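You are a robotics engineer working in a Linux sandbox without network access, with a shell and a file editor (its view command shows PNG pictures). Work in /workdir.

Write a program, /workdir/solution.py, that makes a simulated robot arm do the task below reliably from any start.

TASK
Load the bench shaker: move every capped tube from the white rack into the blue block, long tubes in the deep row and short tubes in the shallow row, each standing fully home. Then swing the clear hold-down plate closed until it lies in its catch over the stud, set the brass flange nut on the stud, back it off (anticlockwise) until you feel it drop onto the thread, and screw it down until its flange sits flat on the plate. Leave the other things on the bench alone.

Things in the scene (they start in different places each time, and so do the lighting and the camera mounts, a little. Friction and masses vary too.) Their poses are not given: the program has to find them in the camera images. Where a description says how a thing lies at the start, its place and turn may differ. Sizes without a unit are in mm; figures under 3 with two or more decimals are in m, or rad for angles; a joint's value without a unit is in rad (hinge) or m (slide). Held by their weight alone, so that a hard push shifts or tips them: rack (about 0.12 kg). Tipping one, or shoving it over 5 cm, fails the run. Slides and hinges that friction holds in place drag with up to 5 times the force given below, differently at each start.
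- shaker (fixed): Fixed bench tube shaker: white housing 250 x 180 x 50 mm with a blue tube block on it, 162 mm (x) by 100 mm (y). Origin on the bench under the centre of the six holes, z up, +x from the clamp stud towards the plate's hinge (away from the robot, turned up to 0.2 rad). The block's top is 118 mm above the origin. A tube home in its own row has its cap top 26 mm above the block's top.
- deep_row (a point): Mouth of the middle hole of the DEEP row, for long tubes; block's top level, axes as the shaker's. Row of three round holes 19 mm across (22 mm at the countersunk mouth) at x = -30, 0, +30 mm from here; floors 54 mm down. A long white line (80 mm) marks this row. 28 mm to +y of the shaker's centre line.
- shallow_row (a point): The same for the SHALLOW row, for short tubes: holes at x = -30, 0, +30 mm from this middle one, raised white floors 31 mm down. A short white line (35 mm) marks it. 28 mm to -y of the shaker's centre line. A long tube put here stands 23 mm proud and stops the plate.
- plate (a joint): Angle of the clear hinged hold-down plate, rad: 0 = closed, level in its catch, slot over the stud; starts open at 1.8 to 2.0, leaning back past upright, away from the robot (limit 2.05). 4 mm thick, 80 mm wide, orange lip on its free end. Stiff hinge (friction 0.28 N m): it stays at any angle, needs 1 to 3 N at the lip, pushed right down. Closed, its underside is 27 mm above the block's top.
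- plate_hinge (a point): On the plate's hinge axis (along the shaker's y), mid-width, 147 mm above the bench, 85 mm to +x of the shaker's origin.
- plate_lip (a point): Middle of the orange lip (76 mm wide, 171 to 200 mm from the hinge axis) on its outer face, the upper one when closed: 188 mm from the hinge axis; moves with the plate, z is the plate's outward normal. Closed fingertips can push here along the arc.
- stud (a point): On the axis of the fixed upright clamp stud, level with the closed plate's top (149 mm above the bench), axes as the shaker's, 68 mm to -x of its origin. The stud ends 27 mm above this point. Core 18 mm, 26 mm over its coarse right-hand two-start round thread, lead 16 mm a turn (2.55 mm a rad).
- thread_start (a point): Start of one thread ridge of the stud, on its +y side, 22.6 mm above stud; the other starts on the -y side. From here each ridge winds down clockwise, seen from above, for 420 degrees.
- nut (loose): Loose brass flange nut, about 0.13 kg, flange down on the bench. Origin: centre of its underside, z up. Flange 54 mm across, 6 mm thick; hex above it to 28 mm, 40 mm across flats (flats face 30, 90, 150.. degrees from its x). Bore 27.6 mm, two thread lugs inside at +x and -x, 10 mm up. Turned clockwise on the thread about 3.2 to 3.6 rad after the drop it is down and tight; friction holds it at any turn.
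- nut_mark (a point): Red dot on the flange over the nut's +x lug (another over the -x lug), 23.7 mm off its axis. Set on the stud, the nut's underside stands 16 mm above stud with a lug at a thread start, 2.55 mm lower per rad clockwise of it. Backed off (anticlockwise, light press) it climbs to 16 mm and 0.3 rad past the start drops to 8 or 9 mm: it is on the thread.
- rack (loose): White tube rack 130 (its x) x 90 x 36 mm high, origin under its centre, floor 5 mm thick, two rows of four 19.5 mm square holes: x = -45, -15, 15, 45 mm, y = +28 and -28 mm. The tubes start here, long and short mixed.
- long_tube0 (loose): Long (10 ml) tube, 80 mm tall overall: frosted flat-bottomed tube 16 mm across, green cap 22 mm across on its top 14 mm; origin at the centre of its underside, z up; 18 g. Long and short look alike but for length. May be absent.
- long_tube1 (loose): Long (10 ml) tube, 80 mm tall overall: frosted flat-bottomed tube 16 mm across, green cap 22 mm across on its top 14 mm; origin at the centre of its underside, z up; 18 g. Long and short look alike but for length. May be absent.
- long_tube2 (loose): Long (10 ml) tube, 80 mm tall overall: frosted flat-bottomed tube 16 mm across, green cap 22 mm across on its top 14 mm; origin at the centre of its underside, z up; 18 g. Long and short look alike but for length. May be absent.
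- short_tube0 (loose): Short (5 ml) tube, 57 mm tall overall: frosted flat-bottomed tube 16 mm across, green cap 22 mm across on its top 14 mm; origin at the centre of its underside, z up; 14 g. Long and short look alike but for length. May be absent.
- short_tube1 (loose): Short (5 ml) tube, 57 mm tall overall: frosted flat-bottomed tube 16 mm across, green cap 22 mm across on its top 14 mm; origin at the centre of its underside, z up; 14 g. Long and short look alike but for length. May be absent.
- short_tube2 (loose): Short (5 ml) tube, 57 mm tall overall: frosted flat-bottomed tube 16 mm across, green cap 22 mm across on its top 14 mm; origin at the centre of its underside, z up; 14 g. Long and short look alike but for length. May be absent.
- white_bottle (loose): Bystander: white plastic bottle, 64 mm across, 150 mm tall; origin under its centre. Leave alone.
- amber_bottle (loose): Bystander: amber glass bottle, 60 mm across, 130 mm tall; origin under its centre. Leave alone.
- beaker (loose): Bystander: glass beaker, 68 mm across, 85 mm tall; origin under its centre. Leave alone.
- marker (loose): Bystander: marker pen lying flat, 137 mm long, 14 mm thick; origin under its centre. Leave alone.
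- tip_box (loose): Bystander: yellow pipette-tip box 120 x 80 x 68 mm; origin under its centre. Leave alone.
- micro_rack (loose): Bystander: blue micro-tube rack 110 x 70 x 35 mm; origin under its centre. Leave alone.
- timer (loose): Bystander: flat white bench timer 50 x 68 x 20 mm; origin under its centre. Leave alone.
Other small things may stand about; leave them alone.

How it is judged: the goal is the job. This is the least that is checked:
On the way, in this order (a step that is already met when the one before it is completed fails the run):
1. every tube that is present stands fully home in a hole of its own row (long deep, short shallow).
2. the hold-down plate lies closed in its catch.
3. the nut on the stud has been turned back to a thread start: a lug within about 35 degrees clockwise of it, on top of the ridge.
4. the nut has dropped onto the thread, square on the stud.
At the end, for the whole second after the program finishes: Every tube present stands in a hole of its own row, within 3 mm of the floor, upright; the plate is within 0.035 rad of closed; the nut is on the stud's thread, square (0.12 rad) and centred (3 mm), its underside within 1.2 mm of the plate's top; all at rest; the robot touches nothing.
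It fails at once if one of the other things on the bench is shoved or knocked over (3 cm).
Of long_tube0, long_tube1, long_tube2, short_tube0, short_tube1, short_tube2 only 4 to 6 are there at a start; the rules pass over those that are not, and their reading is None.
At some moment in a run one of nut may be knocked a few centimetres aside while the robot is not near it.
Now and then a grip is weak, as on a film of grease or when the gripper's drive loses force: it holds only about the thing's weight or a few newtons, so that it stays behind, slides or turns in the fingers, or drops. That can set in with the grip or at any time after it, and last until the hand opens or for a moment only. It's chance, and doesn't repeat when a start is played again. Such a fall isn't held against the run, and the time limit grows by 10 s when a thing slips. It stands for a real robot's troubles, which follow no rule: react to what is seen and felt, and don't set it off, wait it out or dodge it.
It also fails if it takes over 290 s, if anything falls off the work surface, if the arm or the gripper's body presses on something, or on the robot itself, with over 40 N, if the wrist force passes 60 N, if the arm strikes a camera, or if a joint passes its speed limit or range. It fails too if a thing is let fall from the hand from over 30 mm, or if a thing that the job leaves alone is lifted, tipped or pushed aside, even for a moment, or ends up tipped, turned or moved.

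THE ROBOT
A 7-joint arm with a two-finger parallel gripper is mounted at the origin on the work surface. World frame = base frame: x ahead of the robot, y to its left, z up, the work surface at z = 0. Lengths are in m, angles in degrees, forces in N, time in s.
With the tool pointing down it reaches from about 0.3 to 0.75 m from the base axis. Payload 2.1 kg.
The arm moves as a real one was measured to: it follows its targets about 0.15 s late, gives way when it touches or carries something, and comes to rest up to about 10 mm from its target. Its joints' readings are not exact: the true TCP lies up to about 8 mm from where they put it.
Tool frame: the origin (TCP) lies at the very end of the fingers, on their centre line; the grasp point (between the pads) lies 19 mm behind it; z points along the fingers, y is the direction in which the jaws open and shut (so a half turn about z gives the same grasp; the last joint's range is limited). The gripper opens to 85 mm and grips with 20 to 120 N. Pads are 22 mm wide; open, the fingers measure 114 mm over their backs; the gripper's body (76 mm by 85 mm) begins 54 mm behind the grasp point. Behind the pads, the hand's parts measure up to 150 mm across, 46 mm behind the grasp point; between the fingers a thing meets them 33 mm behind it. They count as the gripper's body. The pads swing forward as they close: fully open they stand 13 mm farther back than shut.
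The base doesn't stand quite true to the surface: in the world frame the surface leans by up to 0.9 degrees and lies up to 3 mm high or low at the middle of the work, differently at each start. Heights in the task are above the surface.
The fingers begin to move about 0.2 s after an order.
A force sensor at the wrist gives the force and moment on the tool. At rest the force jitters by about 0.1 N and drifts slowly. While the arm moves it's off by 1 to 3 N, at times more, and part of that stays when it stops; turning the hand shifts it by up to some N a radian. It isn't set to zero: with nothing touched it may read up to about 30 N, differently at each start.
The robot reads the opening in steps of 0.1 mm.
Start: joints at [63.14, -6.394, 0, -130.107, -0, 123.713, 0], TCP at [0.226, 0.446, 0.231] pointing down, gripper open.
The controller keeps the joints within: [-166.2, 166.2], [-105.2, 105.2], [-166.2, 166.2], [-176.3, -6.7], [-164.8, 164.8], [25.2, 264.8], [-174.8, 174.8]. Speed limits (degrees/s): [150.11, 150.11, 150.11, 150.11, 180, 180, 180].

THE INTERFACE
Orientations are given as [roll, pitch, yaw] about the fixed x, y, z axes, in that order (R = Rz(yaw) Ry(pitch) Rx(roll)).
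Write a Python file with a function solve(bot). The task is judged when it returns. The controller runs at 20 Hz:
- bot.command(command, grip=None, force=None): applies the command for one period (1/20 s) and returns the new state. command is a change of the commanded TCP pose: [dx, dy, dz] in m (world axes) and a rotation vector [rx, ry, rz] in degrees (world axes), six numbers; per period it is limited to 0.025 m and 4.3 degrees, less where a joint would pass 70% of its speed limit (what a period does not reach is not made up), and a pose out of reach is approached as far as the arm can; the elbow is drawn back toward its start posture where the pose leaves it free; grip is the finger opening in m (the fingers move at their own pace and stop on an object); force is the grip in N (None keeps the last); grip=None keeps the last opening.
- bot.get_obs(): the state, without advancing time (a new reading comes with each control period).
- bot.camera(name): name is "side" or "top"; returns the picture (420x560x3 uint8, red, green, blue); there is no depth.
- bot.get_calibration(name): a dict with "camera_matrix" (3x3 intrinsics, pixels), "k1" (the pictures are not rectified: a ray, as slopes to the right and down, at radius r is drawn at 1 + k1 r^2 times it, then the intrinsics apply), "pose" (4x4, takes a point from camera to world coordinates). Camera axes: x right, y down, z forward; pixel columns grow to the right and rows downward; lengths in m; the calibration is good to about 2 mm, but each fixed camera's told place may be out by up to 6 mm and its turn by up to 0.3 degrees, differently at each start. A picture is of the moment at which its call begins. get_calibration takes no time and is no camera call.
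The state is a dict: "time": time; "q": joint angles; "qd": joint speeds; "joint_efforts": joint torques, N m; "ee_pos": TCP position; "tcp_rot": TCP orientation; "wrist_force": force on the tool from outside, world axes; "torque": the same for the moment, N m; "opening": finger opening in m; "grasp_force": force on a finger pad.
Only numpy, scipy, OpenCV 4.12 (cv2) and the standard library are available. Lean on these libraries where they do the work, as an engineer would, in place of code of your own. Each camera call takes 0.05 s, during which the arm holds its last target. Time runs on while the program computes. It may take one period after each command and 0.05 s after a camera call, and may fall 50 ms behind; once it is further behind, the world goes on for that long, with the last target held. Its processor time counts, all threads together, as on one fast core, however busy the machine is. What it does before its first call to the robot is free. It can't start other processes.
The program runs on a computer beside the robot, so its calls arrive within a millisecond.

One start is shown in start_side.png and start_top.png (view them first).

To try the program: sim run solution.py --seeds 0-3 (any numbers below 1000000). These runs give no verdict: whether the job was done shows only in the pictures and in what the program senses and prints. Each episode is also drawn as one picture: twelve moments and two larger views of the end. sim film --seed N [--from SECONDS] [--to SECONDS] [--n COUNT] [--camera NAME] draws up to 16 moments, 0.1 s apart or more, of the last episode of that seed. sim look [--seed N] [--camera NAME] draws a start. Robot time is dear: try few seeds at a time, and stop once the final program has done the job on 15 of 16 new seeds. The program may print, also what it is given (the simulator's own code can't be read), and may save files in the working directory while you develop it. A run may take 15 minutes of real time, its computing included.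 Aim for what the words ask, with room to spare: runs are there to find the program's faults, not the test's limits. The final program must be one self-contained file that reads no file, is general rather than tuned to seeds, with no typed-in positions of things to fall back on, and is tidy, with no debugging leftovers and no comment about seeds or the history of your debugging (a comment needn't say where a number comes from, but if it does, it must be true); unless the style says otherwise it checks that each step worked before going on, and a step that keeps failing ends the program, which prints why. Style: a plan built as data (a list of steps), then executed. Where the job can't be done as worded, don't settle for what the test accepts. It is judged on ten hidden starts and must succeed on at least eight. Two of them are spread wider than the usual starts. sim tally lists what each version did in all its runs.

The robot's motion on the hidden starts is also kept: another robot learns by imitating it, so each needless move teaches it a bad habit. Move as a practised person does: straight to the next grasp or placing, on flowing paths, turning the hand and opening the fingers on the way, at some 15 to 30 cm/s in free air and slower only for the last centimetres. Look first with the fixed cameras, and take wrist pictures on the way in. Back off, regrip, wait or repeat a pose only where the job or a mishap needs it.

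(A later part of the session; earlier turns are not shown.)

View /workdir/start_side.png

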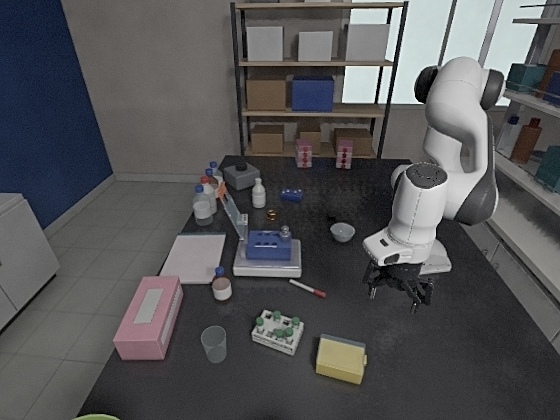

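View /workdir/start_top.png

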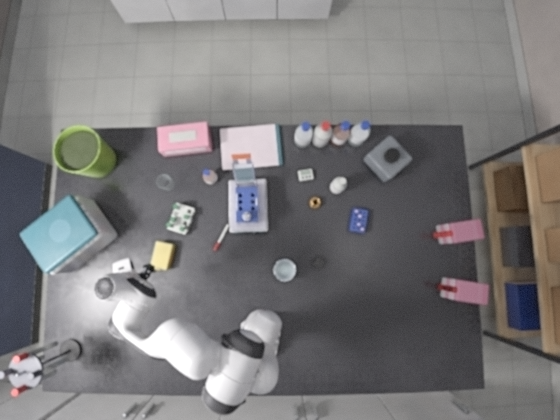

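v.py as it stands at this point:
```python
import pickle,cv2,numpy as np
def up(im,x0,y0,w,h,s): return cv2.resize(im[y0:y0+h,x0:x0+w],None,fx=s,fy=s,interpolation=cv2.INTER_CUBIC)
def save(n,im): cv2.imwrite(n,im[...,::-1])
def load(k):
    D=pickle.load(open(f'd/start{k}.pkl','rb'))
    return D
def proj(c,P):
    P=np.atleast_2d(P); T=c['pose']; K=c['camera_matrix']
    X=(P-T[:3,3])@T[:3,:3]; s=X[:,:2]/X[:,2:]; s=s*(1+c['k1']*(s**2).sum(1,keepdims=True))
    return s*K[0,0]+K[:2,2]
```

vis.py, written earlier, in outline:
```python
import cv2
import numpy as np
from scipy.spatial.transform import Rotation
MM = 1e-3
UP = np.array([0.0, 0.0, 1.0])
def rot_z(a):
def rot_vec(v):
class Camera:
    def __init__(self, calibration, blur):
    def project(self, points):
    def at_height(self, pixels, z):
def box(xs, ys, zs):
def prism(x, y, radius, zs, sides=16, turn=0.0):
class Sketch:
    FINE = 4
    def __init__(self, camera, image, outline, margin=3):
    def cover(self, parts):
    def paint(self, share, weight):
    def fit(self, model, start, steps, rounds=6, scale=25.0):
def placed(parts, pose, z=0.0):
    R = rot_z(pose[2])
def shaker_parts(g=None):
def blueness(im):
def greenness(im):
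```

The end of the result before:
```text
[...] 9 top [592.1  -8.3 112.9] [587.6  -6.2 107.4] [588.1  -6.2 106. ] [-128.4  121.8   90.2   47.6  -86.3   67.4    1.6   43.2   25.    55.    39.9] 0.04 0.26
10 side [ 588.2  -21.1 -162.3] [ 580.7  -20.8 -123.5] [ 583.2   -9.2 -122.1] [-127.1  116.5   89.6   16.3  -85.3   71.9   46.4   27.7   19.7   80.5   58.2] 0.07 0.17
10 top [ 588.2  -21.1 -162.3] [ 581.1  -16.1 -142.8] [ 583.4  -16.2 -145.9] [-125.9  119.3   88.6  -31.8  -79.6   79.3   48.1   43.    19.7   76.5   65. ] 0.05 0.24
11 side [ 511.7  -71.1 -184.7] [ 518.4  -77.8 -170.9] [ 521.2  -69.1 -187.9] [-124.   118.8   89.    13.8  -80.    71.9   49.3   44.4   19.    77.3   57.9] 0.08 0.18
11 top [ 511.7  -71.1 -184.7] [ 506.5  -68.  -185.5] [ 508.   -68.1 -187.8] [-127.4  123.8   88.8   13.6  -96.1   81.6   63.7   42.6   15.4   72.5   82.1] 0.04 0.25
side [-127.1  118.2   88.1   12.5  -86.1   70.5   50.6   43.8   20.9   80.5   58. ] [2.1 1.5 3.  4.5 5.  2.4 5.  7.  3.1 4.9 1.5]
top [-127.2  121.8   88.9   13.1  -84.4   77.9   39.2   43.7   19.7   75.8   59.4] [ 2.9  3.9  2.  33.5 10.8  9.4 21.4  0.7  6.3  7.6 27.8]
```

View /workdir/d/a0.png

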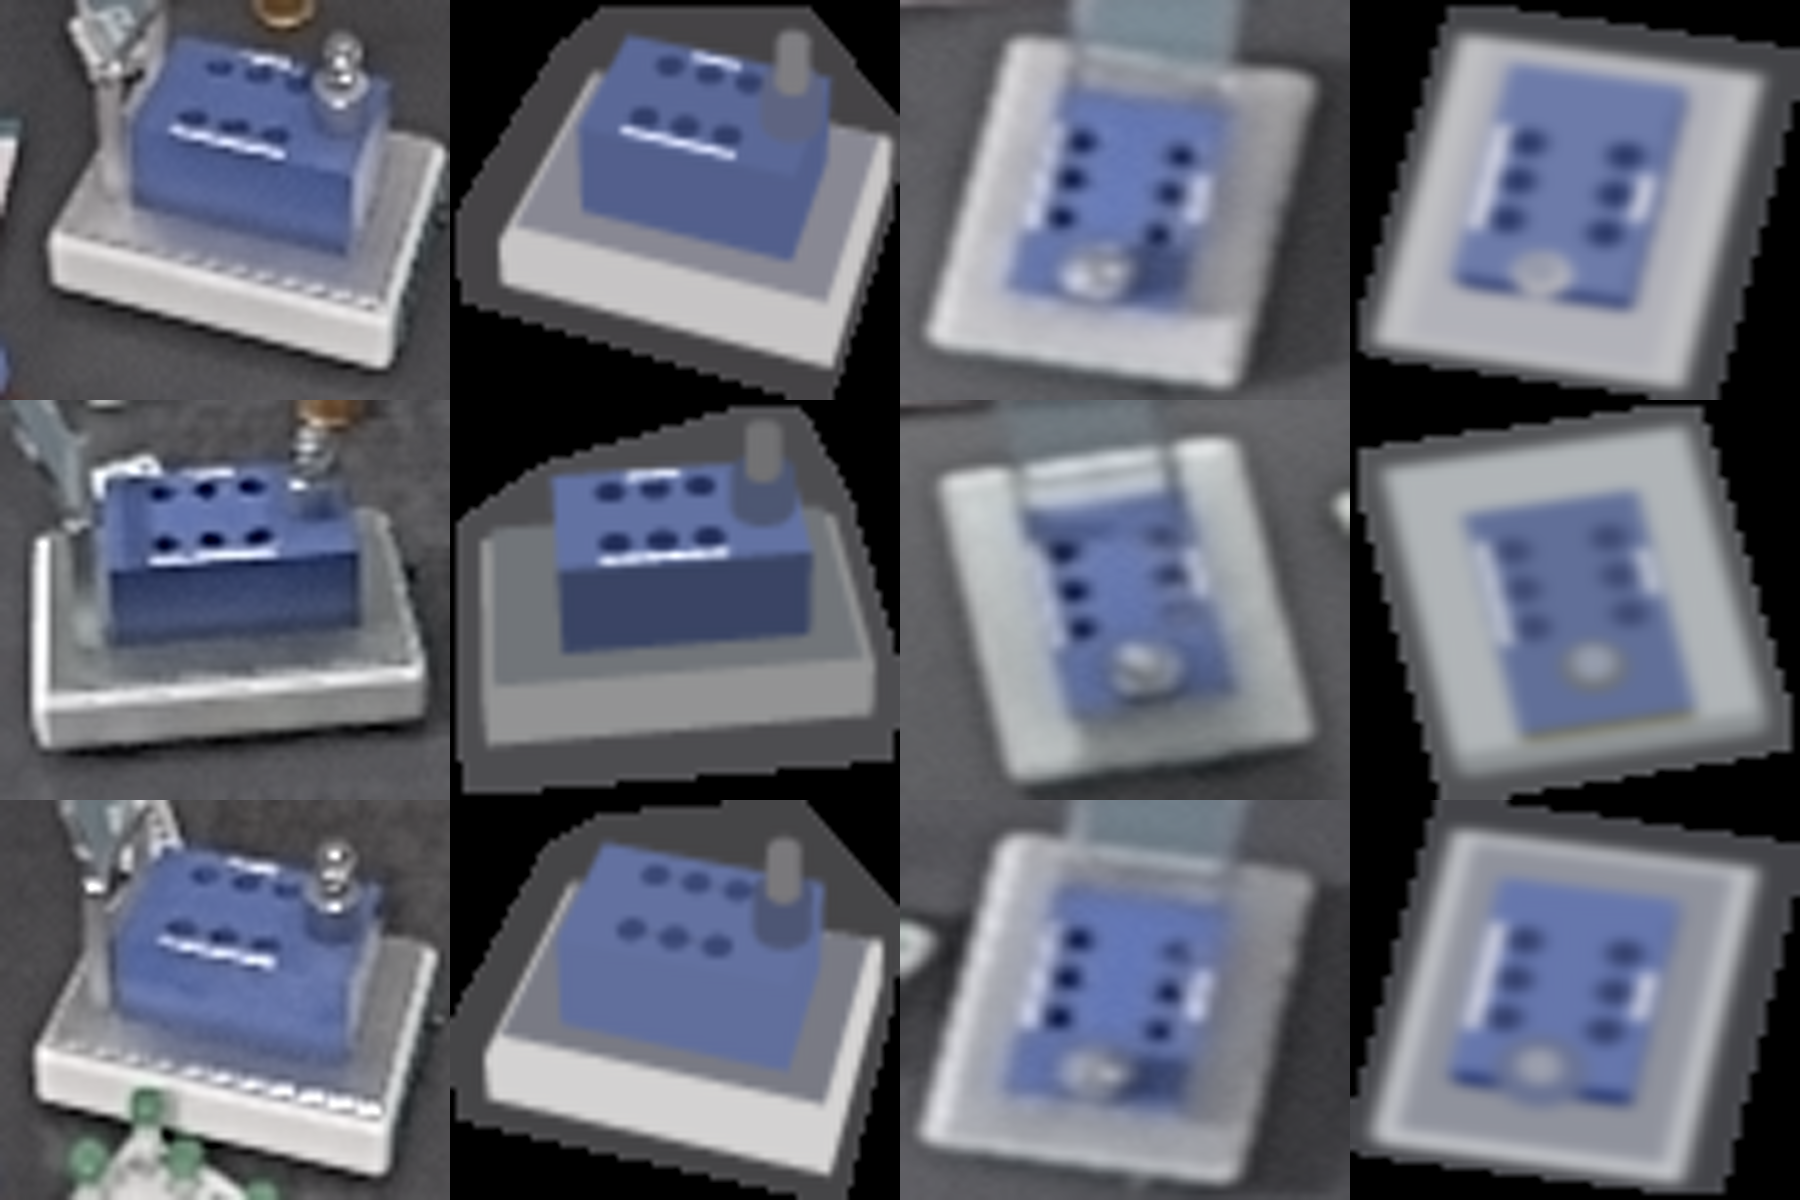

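```bash
cd /workdir; cat > t2.py <<'E'
from v import *
from vis import *
import time
np.set_printoptions(precision=1,suppress=True,linewidth=200)
def marks(g):
    ly,lw,hr,lx=g
    parts=[(box((-40+lx, 40+lx), (ly-lw, ly+lw), (118,)), 1),(box((-17.5+lx, 17.5+lx), (-ly-lw, -ly+lw), (118,)), 2)]
    parts += [(prism(x, y, hr, (118,)), 3+i) for i,(x,y) in enumerate((x,y) for x in (-30, 0, 30) for y in (-28, 28))]
    return parts
def rect(cam,im,pose,z,xs,ys):
    X,Y=np.meshgrid(xs,ys); P=np.stack([X,Y,0*X],-1)@rot_z(pose[2]).T+(pose[0],pose[1],z)
    return cv2.remap(im.astype('f4'),cam.project(P).astype('f4'),None,cv2.INTER_CUBIC)
g0=np.array([44,2,9,0.])
R={'side':[],'top':[]};G={'side':[],'top':[]}
for k in range(12):
    D=load(k); C={'side':Camera(D['side_cal'],0.5),'top':Camera(D['top_cal'],0.9)}
    I={n:np.mean(D[n][:2],0) for n in C}
    p=rough_shaker(C['top'],I['top']); p[0]-=.007
    for n in ('top','side'):
        im=I[n]
        # coarse search
        s=np.arange(-70,71,1.5)*MM
        g=rect(C[n],im.mean(2),p,0.118,s,s); X,Y=np.meshgrid(s/MM,s/MM)
        T=1.*((abs(X)<40)&(abs(Y-44)<2.5))+1.*((abs(X)<17.5)&(abs(Y+44)<2.5))
        for x in (-30,0,30):
            for y in (-28,28): T-=.6*(np.hypot(X-x,Y-y)<9)
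        T=cv2.GaussianBlur(T.astype('f4'),(0,0),2)[14:-14,14:-14]
        sc=cv2.matchTemplate(g,T,cv2.TM_CCOEFF_NORMED); j,i=np.unravel_index(sc.argmax(),sc.shape)
        p=p+np.r_[(rot_z(p[2])@[(i-14)*1.5e-3,(j-14)*1.5e-3,0])[:2],0]
        for it in range(2):
          S=Sketch(C[n],im.mean(2),placed([(box((-44,48),(-46,47),(118,)),0)],p)[0][0],margin=0)
          p=S.fit(lambda x:placed(marks(g0),x),p,[.0015,.0015,.03],rounds=10)
        q=S.fit(lambda x:placed(marks(x[3:]),x[:3]),np.r_[p,g0],[.0015,.0015,.03,1,1,1,1.5],rounds=15)
        print(k,n,round(sc.max(),2),p*1e3,q[:3]*1e3,q[3:],round(S.misfit,2)); G[n].append(q[3:])
        R[n].append(rect(C[n],im,p,0.118,np.arange(-150,150)*MM,np.arange(-110,110)*MM))
for n in G: print(n,np.median(G[n],0),np.std(G[n],0))
o=[cv2.resize(np.mean(R[n],0),None,fx=4,fy=4,interpolation=cv2.INTER_CUBIC) for n in R]
for a in o:
    for x in range(0,300,10): a[436:444,x*4+2]=(255,0,0) if x%50 else (255,255,0)
    for y in range(0,220,10): a[y*4+2,598:606]=(255,0,0)
save('d/a0.png',np.clip(np.vstack(o),0,255).astype('u1'))
E
python3 t2.py
```

View /workdir/d/a0.png

```text
0 top 0.93 [ 574.9  -11.4 -202.4] [ 575.1  -11.5 -200.3] [44.3  2.   8.2 -1.4] 0.05
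0 side 0.87 [ 567.7   -9.6 -189.1] [ 567.6   -9.3 -187.5] [43.7  1.9  9.1  0.4] 0.11
1 top 0.89 [567.1 -26.6 172.4] [567.1 -26.6 176.1] [44.6  2.   8.3 -1.4] 0.07
1 side 0.91 [570.2 -33.3 177.6] [570.4 -33.5 176.7] [44.4  1.9  7.1 -1.2] 0.19
2 top 0.95 [ 562.6   -9.  -159.1] [ 562.7   -9.1 -158.8] [44.2  1.8  7.7 -1. ] 0.03
2 side 0.87 [ 563.4   -0.7 -164.5] [ 563.8   -0.6 -164.7] [43.5  1.7  8.8 -0.8] 0.09
3 top 0.92 [547.2 -20.2  32.6] [547.5 -20.1  39.2] [44.7  2.2  7.9 -2.4] 0.04
3 side 0.86 [546.6 -16.7  34.3] [546.8 -16.6  35.8] [43.7  2.3  9.3 -1.9] 0.13
4 top 0.91 [ 579.1   11.8 -168.8] [ 579.2   11.8 -167.4] [44.2  1.9  7.8 -1.5] 0.04
4 side 0.84 [ 584.3   16.2 -152.3] [ 584.4   15.9 -149.7] [44.4  1.9  8.8 -0.2] 0.1
5 top 0.94 [495.7 -19.8 102.5] [495.5 -19.9 103.3] [44.3  1.9  7.7  0.5] 0.06
5 side 0.91 [497.9 -17.8 109.6] [498.5 -17.9 104.3] [44.   2.1  7.9 -1.9] 0.16
6 top 0.83 [564.3  -7.7 -47.8] [563.5  -8.1 -49.6] [45.2  1.9  8.6  4.6] 0.07
6 side 0.9 [567.4  -7.  -50.1] [567.   -7.3 -47.8] [44.9  1.9  8.3  2.7] 0.14
7 top 0.94 [ 551.    53.6 -101.3] [ 551.2   53.4 -100.2] [44.9  1.9  8.  -0.9] 0.04
7 side 0.9 [ 554.1   53.1 -111.6] [ 554.    53.2 -111. ] [43.9  1.9  9.2  0.3] 0.1
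8 top 0.95 [553.4  -7.7  -5.1] [553.4  -7.6  -5.3] [44.1  2.   7.9  0. ] 0.04
8 side 0.88 [549.2 -12.3  -3.7] [549.4 -12.6  -8.4] [44.6  1.8  9.2 -0.3] 0.08
9 top 0.96 [588.2  -7.9 105.3] [588.4  -8.  108.1] [44.4  1.7  7.8 -0.5] 0.03
9 side 0.92 [583.7   9.6 123.8] [584.3   9.5 123.4] [44.5  2.   8.6 -2.1] 0.07
10 top 0.93 [ 583.2  -18.7 -145.5] [ 583.4  -18.9 -146.1] [44.6  1.6  7.8 -1.8] 0.05
10 side 0.85 [ 583.1  -10.2 -132.4] [ 583.1  -10.  -129.7] [43.9  1.6  9.   0.7] 0.07
11 top 0.96 [ 507.9  -70.  -184.4] [ 507.8  -70.1 -183.9] [44.4  1.8  8.1  0.1] 0.04
11 side 0.88 [ 522.3  -69.1 -190.2] [ 522.6  -69.4 -192. ] [44.5  1.8  9.  -1.6] 0.09
side [44.2  1.9  8.9 -0.6] [0.4 0.2 0.6 1.3]
top [44.4  1.9  7.9 -1. ] [0.3 0.1 0.3 1.7]
```

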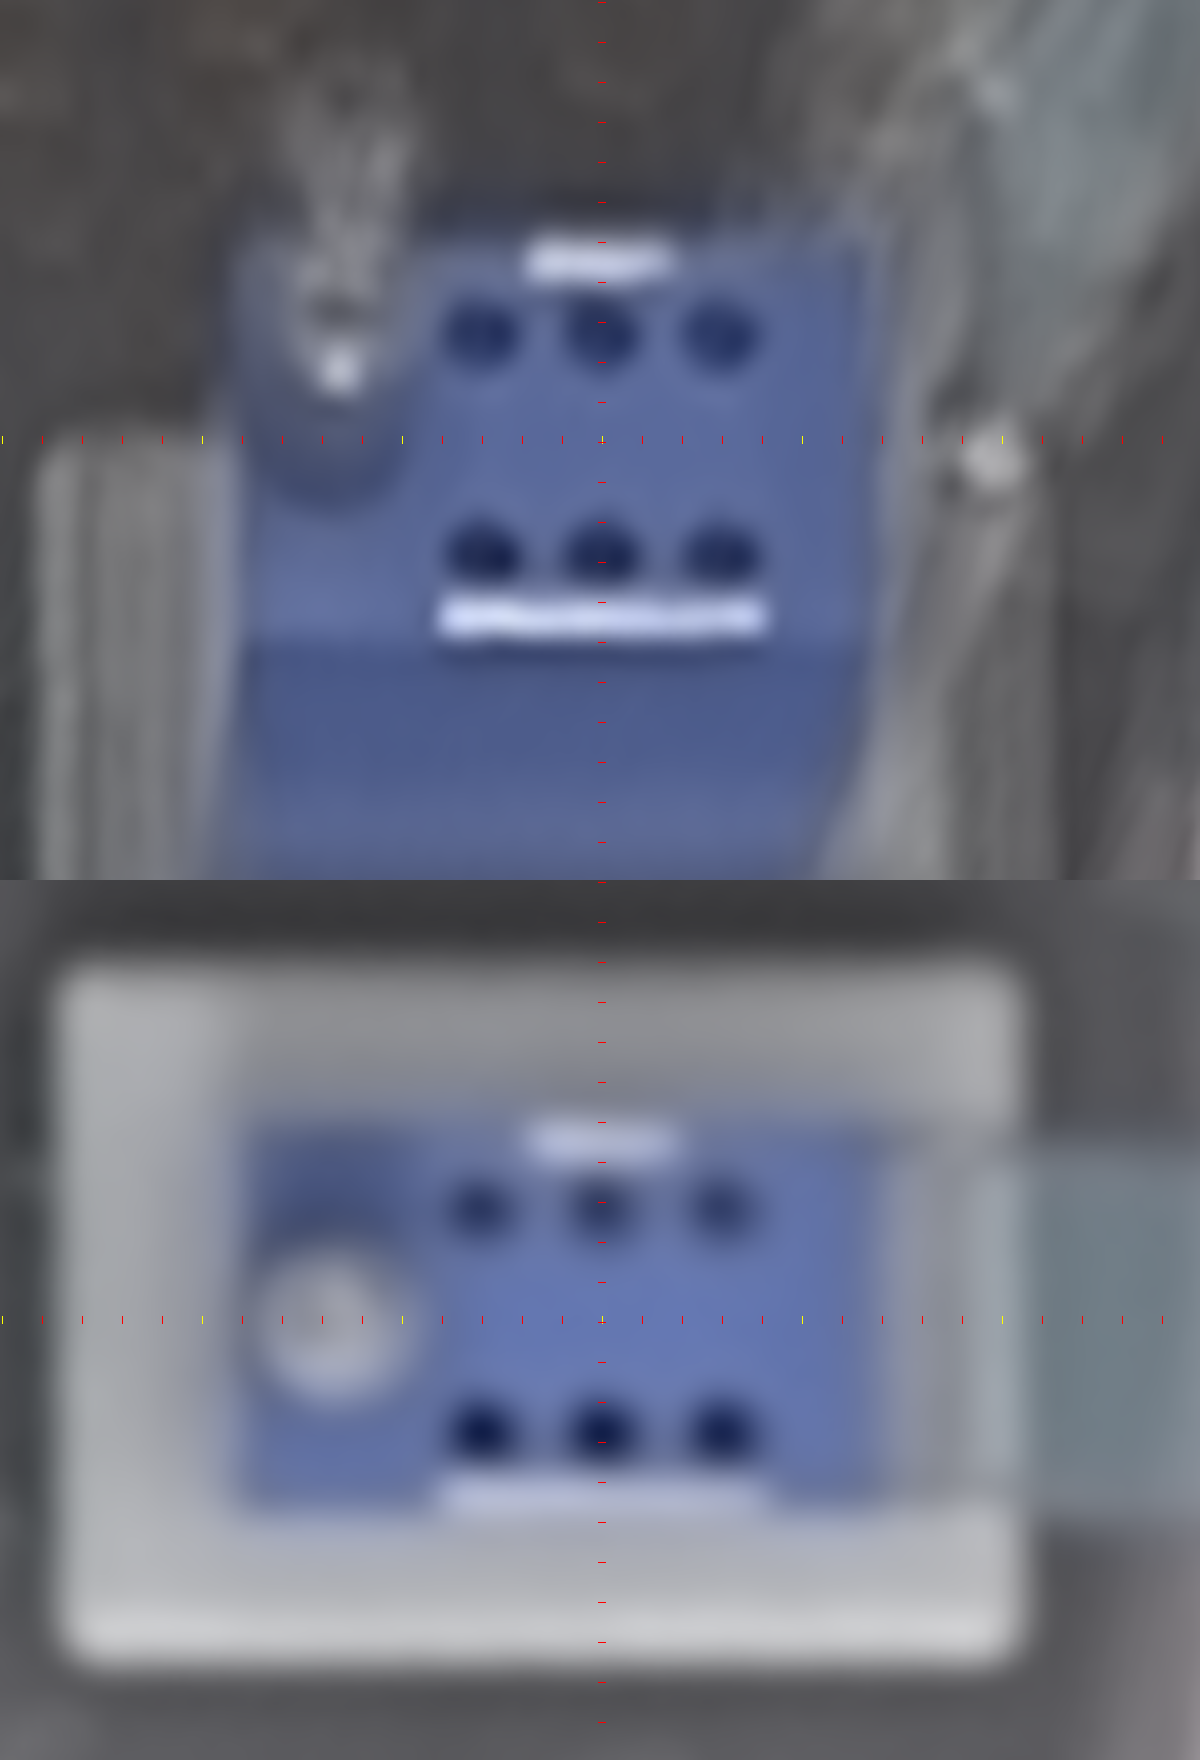

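```bash
cd /workdir; cat >> vis.py <<'E'

BLOCK_TOP=0.118
HOLES=[(x, y) for y in (28, -28) for x in (-30, 0, 30)]
RACK_HOLES=[(x, y) for y in (28, -28) for x in (-45, -15, 15, 45)]
BLOCK_MARKS=[(box((-40, 40), (42.3, 46.3), (118,)), 1),(box((-17.5, 17.5), (-46.3, -42.3), (118,)), 2)]+[(prism(x, y, 8.5, (118,)), 3+i) for i,(x,y) in enumerate(HOLES)]

def plan_view(camera, image, pose, z, half, step):
    s=np.arange(-half,half+1)*step
    X,Y=np.meshgrid(s,s); P=np.stack([X,Y,0*X],-1)@rot_z(pose[2]).T+(pose[0],pose[1],z)
    return cv2.remap(image.astype('f4'),camera.project(P).astype('f4'),None,cv2.INTER_LINEAR)

def match(camera,image,pose,z,template,reach,step):
    half=len(template)//2
    sc=cv2.matchTemplate(plan_view(camera,image,pose,z,half+reach,step),template,cv2.TM_CCOEFF_NORMED)
    _,best,_,at=cv2.minMaxLoc(sc)
    return best,pose+rot_z(pose[2])@[(at[0]-reach)*step,(at[1]-reach)*step,0]

def fit_block(cam,im,p):
    grey=im.mean(2)
    X,Y=np.meshgrid(*[np.arange(-32,33)*1.5]*2)
    T=1.*((abs(X)<40)&(abs(Y-44)<2.5))+1.*((abs(X)<17.5)&(abs(Y+44)<2.5))
    for x,y in HOLES: T-=.6*(np.hypot(X-x,Y-y)<9)
    sc,p=match(cam,grey,p,BLOCK_TOP,cv2.GaussianBlur(T.astype('f4'),(0,0),2),16,1.5*MM)
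    for it in range(2):
        S=Sketch(cam,grey,placed([(box((-44,48),(-46,47),(118,)),0)],p)[0][0],margin=0)
        p=S.fit(lambda x:placed(BLOCK_MARKS,x),p,[.0015,.0015,.03])
    return p

def find_caps(cam,im):
    g=greenness(im)
    m=(g>14)&(im[...,1]-im[...,0]>25)
    px=np.argwhere(m)[:,::-1]
    P=cam.at_height(px,0.065)
    r=np.hypot(P[:,0],P[:,1])
    return P[(r>.25)&(r<.8)&(P[:,0]>.15)]

def rack_parts(cam,pose,tubes):
    parts=[(box((-65,65),(-45,45),(0,36)),1),(box((-65,65),(-45,45),(36,)),2)]
    parts+=[(box((x-9.75,x+9.75),(y-9.75,y+9.75),(36,)),3+i) for i,(x,y) in enumerate(RACK_HOLES)]
    parts+=[(prism(*RACK_HOLES[i],8,(36,L-9),8),11) for i,L in tubes.items()]
    parts+=[(prism(*RACK_HOLES[i],11,(L-9,L+5)),12) for i,L in tubes.items()]
    return placed(parts,pose)

def rough_rack(C,I):
    c=np.median(find_caps(C['side'],I['side']),0)
    X,Y=np.meshgrid(*[np.arange(-20,21)*4.]*2)
    T=cv2.GaussianBlur(((abs(X)<65)&(abs(Y)<47)).astype('f4'),(0,0),1)
    g=I['top'][...,1]
    return max((match(C['top'],g,np.array([c[0],c[1],a]),0.03,T,16,4*MM) for a in np.radians(np.arange(-90,90,5))),key=lambda r:r[0])

def read_tubes(cam,im,pose):
    g=np.clip(greenness(im)/25,0,1)
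    S=Sketch(cam,g,placed([(box((-70,70),(-55,55),(40,95)),0)],pose)[0][0])
    cover={(i,L):S.cover(placed([(prism(*h,11,(L-9,L+5)),1)],pose))[:,1] for i,h in enumerate(RACK_HOLES) for L in (80,57)}
    tubes={}; left=S.seen[:,0].copy()
    while True:
        sc={k:c@left/c.sum() for k,c in cover.items() if k[0] not in tubes}
        k=max(sc,key=sc.get)
        if sc[k]<.3: return tubes
        tubes[k[0]]=k[1]; left=np.maximum(left-cover[k],0); print('  ',k,round(sc[k],2),end='')
E
cat > t3.py <<'E'
from v import *
from vis import *
import time
np.set_printoptions(precision=1,suppress=True,linewidth=200)
out=[]
for k in range(12):
    D=load(k); C={'side':Camera(D['side_cal'],0.5),'top':Camera(D['top_cal'],0.9)}
    I={n:np.mean(D[n][:2],0) for n in C}
    t=time.time()
    sc,p0=rough_rack(C,I); p=p0; tubes={}; row=[]
    for n in ('top','side','side','top'):
        if n=='side' and tubes=={}: p=ps=pt
        S=Sketch(C[n],I[n],placed([(box((-68,68),(-48,48),(0,40)),0)],p)[0][0])
        p=S.fit(lambda x:rack_parts(C[n],x,tubes),p,[.0015,.0015,.03],rounds=12,scale=40)
        if n=='side':
            ps=p
            if not tubes: tubes=read_tubes(C[n],I[n],p)
            else: p=pt
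        else: pt=p
        r=np.zeros(S.patch.shape).reshape(-1,3); r[S.mask]=S.share@S.colours
        row+= [cv2.resize(x,(230,200),interpolation=cv2.INTER_CUBIC) for x in (S.patch,r.reshape(S.patch.shape))]
    print('\n',k,round(sc,2),p0*1e3,pt*1e3,ps*1e3,(ps-pt)*1e3,time.time()-t)
    out.append(np.hstack(row[4:]))
save('d/a0.png',np.clip(np.hstack([np.vstack(out[:6]),np.vstack(out[6:])]),0,255).astype('u1'))
out=[]
for k in range(12):
    D=load(k); C={'side':Camera(D['side_cal'],0.5),'top':Camera(D['top_cal'],0.9)}
    I={n:np.mean(D[n],0) for n in C}
    im=I['top']; m=((im[...,0]-im[...,2])>25)&(im[...,1]-im[...,2]>12)
    n,lab,st,cen=cv2.connectedComponentsWithStats(m.astype('u1'))
    P=C['top'].at_height(cen,.015)
    j=[i for i in range(1,n) if 30<st[i,4]<160 and P[i,1]<-.1 and np.hypot(*P[i,:2])<.72 and P[i,0]>.2]
    print(k,[(P[i]*1e3,st[i,4]) for i in j]); j=j[0]
    for n in C:
        u=C[n].project(P[j]).round().astype(int)
        out.append(up(I[n],u[0]-10,u[1]-10,20,20,15))
save('d/a1.png',np.clip(np.vstack([np.hstack(out[i:i+6]) for i in range(0,24,6)])*1.3,0,255).astype('u1'))
E
python3 t3.py
```

View /workdir/d/a0.png

View /workdir/d/a1.png

```text
   (0, 80) 0.7   (4, 57) 0.67   (1, 80) 0.67   (6, 57) 0.66   (3, 57) 0.63
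 0 0.85 [584.1 321.3   0. ] [584.8 322.9 -17.6] [575.3 314.4   3.5] [-9.5 -8.5 21.1] 0.15707898139953613
   (1, 80) 0.73   (3, 57) 0.7   (7, 80) 0.65   (0, 57) 0.5
 1 0.9 [460.7 412.5   0. ] [460.6 413.8   9. ] [464.6 403.   25.3] [  3.9 -10.8  16.3] 0.20848774909973145
   (0, 80) 0.69   (6, 57) 0.65   (4, 57) 0.64   (3, 80) 0.63   (7, 80) 0.6
 2 0.87 [ 578.2  179.9 -523.6] [ 580.7  178.7 -535.5] [ 581.   180.  -525.8] [0.3 1.2 9.7] 0.1376354694366455
   (0, 80) 0.8   (3, 57) 0.78   (7, 80) 0.75   (6, 80) 0.75   (1, 57) 0.74   (4, 57) 0.74
 3 0.86 [419.  389.4   0. ] [419.4 392.5  40.7] [417.4 395.9  27.1] [ -2.    3.4 -13.6] 0.14571714401245117
   (7, 80) 0.6   (0, 57) 0.59   (3, 57) 0.59   (1, 57) 0.58   (6, 80) 0.56
 4 0.87 [516.3 296.1 174.5] [517.1 298.9 142.9] [518.1 297.9 153.4] [ 1.  -1.  10.4] 0.15476512908935547
   (0, 80) 0.61   (6, 57) 0.59   (4, 80) 0.58   (3, 57) 0.57
 5 0.89 [535.  229.3 -87.3] [ 535.   232.1 -108.5] [533.7 228.3 -88.1] [-1.3 -3.8 20.4] 0.14593863487243652
   (1, 57) 0.66   (6, 80) 0.66   (3, 80) 0.65   (7, 80) 0.65   (0, 57) 0.62   (4, 57) 0.49
 6 0.9 [574.  213.8  87.3] [577.2 214.3  82.3] [579.3 214.3  68.7] [  2.1   0.  -13.7] 0.14440178871154785
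   (4, 57) 0.66   (7, 57) 0.65   (3, 80) 0.64   (0, 80) 0.64   (1, 57) 0.58
 7 0.88 [479.6 259.4   0. ] [482.3 260.4 -34.6] [484.3 256.3 -41. ] [ 1.9 -4.1 -6.4] 0.11932826042175293
   (0, 57) 0.6   (1, 80) 0.59   (3, 57) 0.58   (4, 80) 0.55   (6, 80) 0.5
 8 0.87 [ 552.4  280.1 -174.5] [ 555.2  281.6 -187.3] [ 551.3  273.8 -174.5] [-3.9 -7.8 12.8] 0.14492416381835938
   (0, 80) 0.54   (4, 80) 0.51   (6, 57) 0.5   (1, 57) 0.49   (3, 80) 0.47   (7, 57) 0.41
 9 0.84 [ 541.1  297.1 -174.5] [ 541.9  297.9 -194.4] [ 533.1  306.2 -199.7] [-8.8  8.3 -5.3] 0.22067880630493164
   (4, 57) 0.58   (1, 57) 0.55   (3, 80) 0.48   (7, 80) 0.47
 10 0.88 [ 427.6  245.9 -349.1] [ 427.4  246.5 -303.4] [ 425.8  246.2 -285.5] [-1.6 -0.3 17.9] 0.12841296195983887
   (3, 57) 0.64   (0, 80) 0.61   (7, 57) 0.58   (6, 80) 0.54   (4, 80) 0.53
 11 0.88 [463.5 230.2 610.9] [464.1 226.7 593.3] [476.9 226.9 599.9] [12.8  0.2  6.6] 0.2028818130493164
0 [(array([ 575.7, -291.5,   15. ]), np.int32(121))]
1 [(array([ 498.6, -333.9,   15. ]), np.int32(104))]
2 [(array([ 446.3, -399.1,   15. ]), np.int32(128))]
3 [(array([ 390.1, -312.7,   15. ]), np.int32(108))]
4 [(array([ 473.6, -217.8,   15. ]), np.int32(113))]
5 [(array([ 394.4, -383.1,   15. ]), np.int32(118))]
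6 [(array([ 510.6, -248.9,   15. ]), np.int32(86))]
7 [(array([ 428.7, -293.6,   15. ]), np.int32(121))]
8 [(array([ 448.4, -172.9,   15. ]), np.int32(108))]
9 [(array([ 449.2, -260. ,   15. ]), np.int32(108))]
10 [(array([ 538.6, -375.1,   15. ]), np.int32(118))]
11 [(array([ 577.2, -345.6,   15. ]), np.int32(103))]
```

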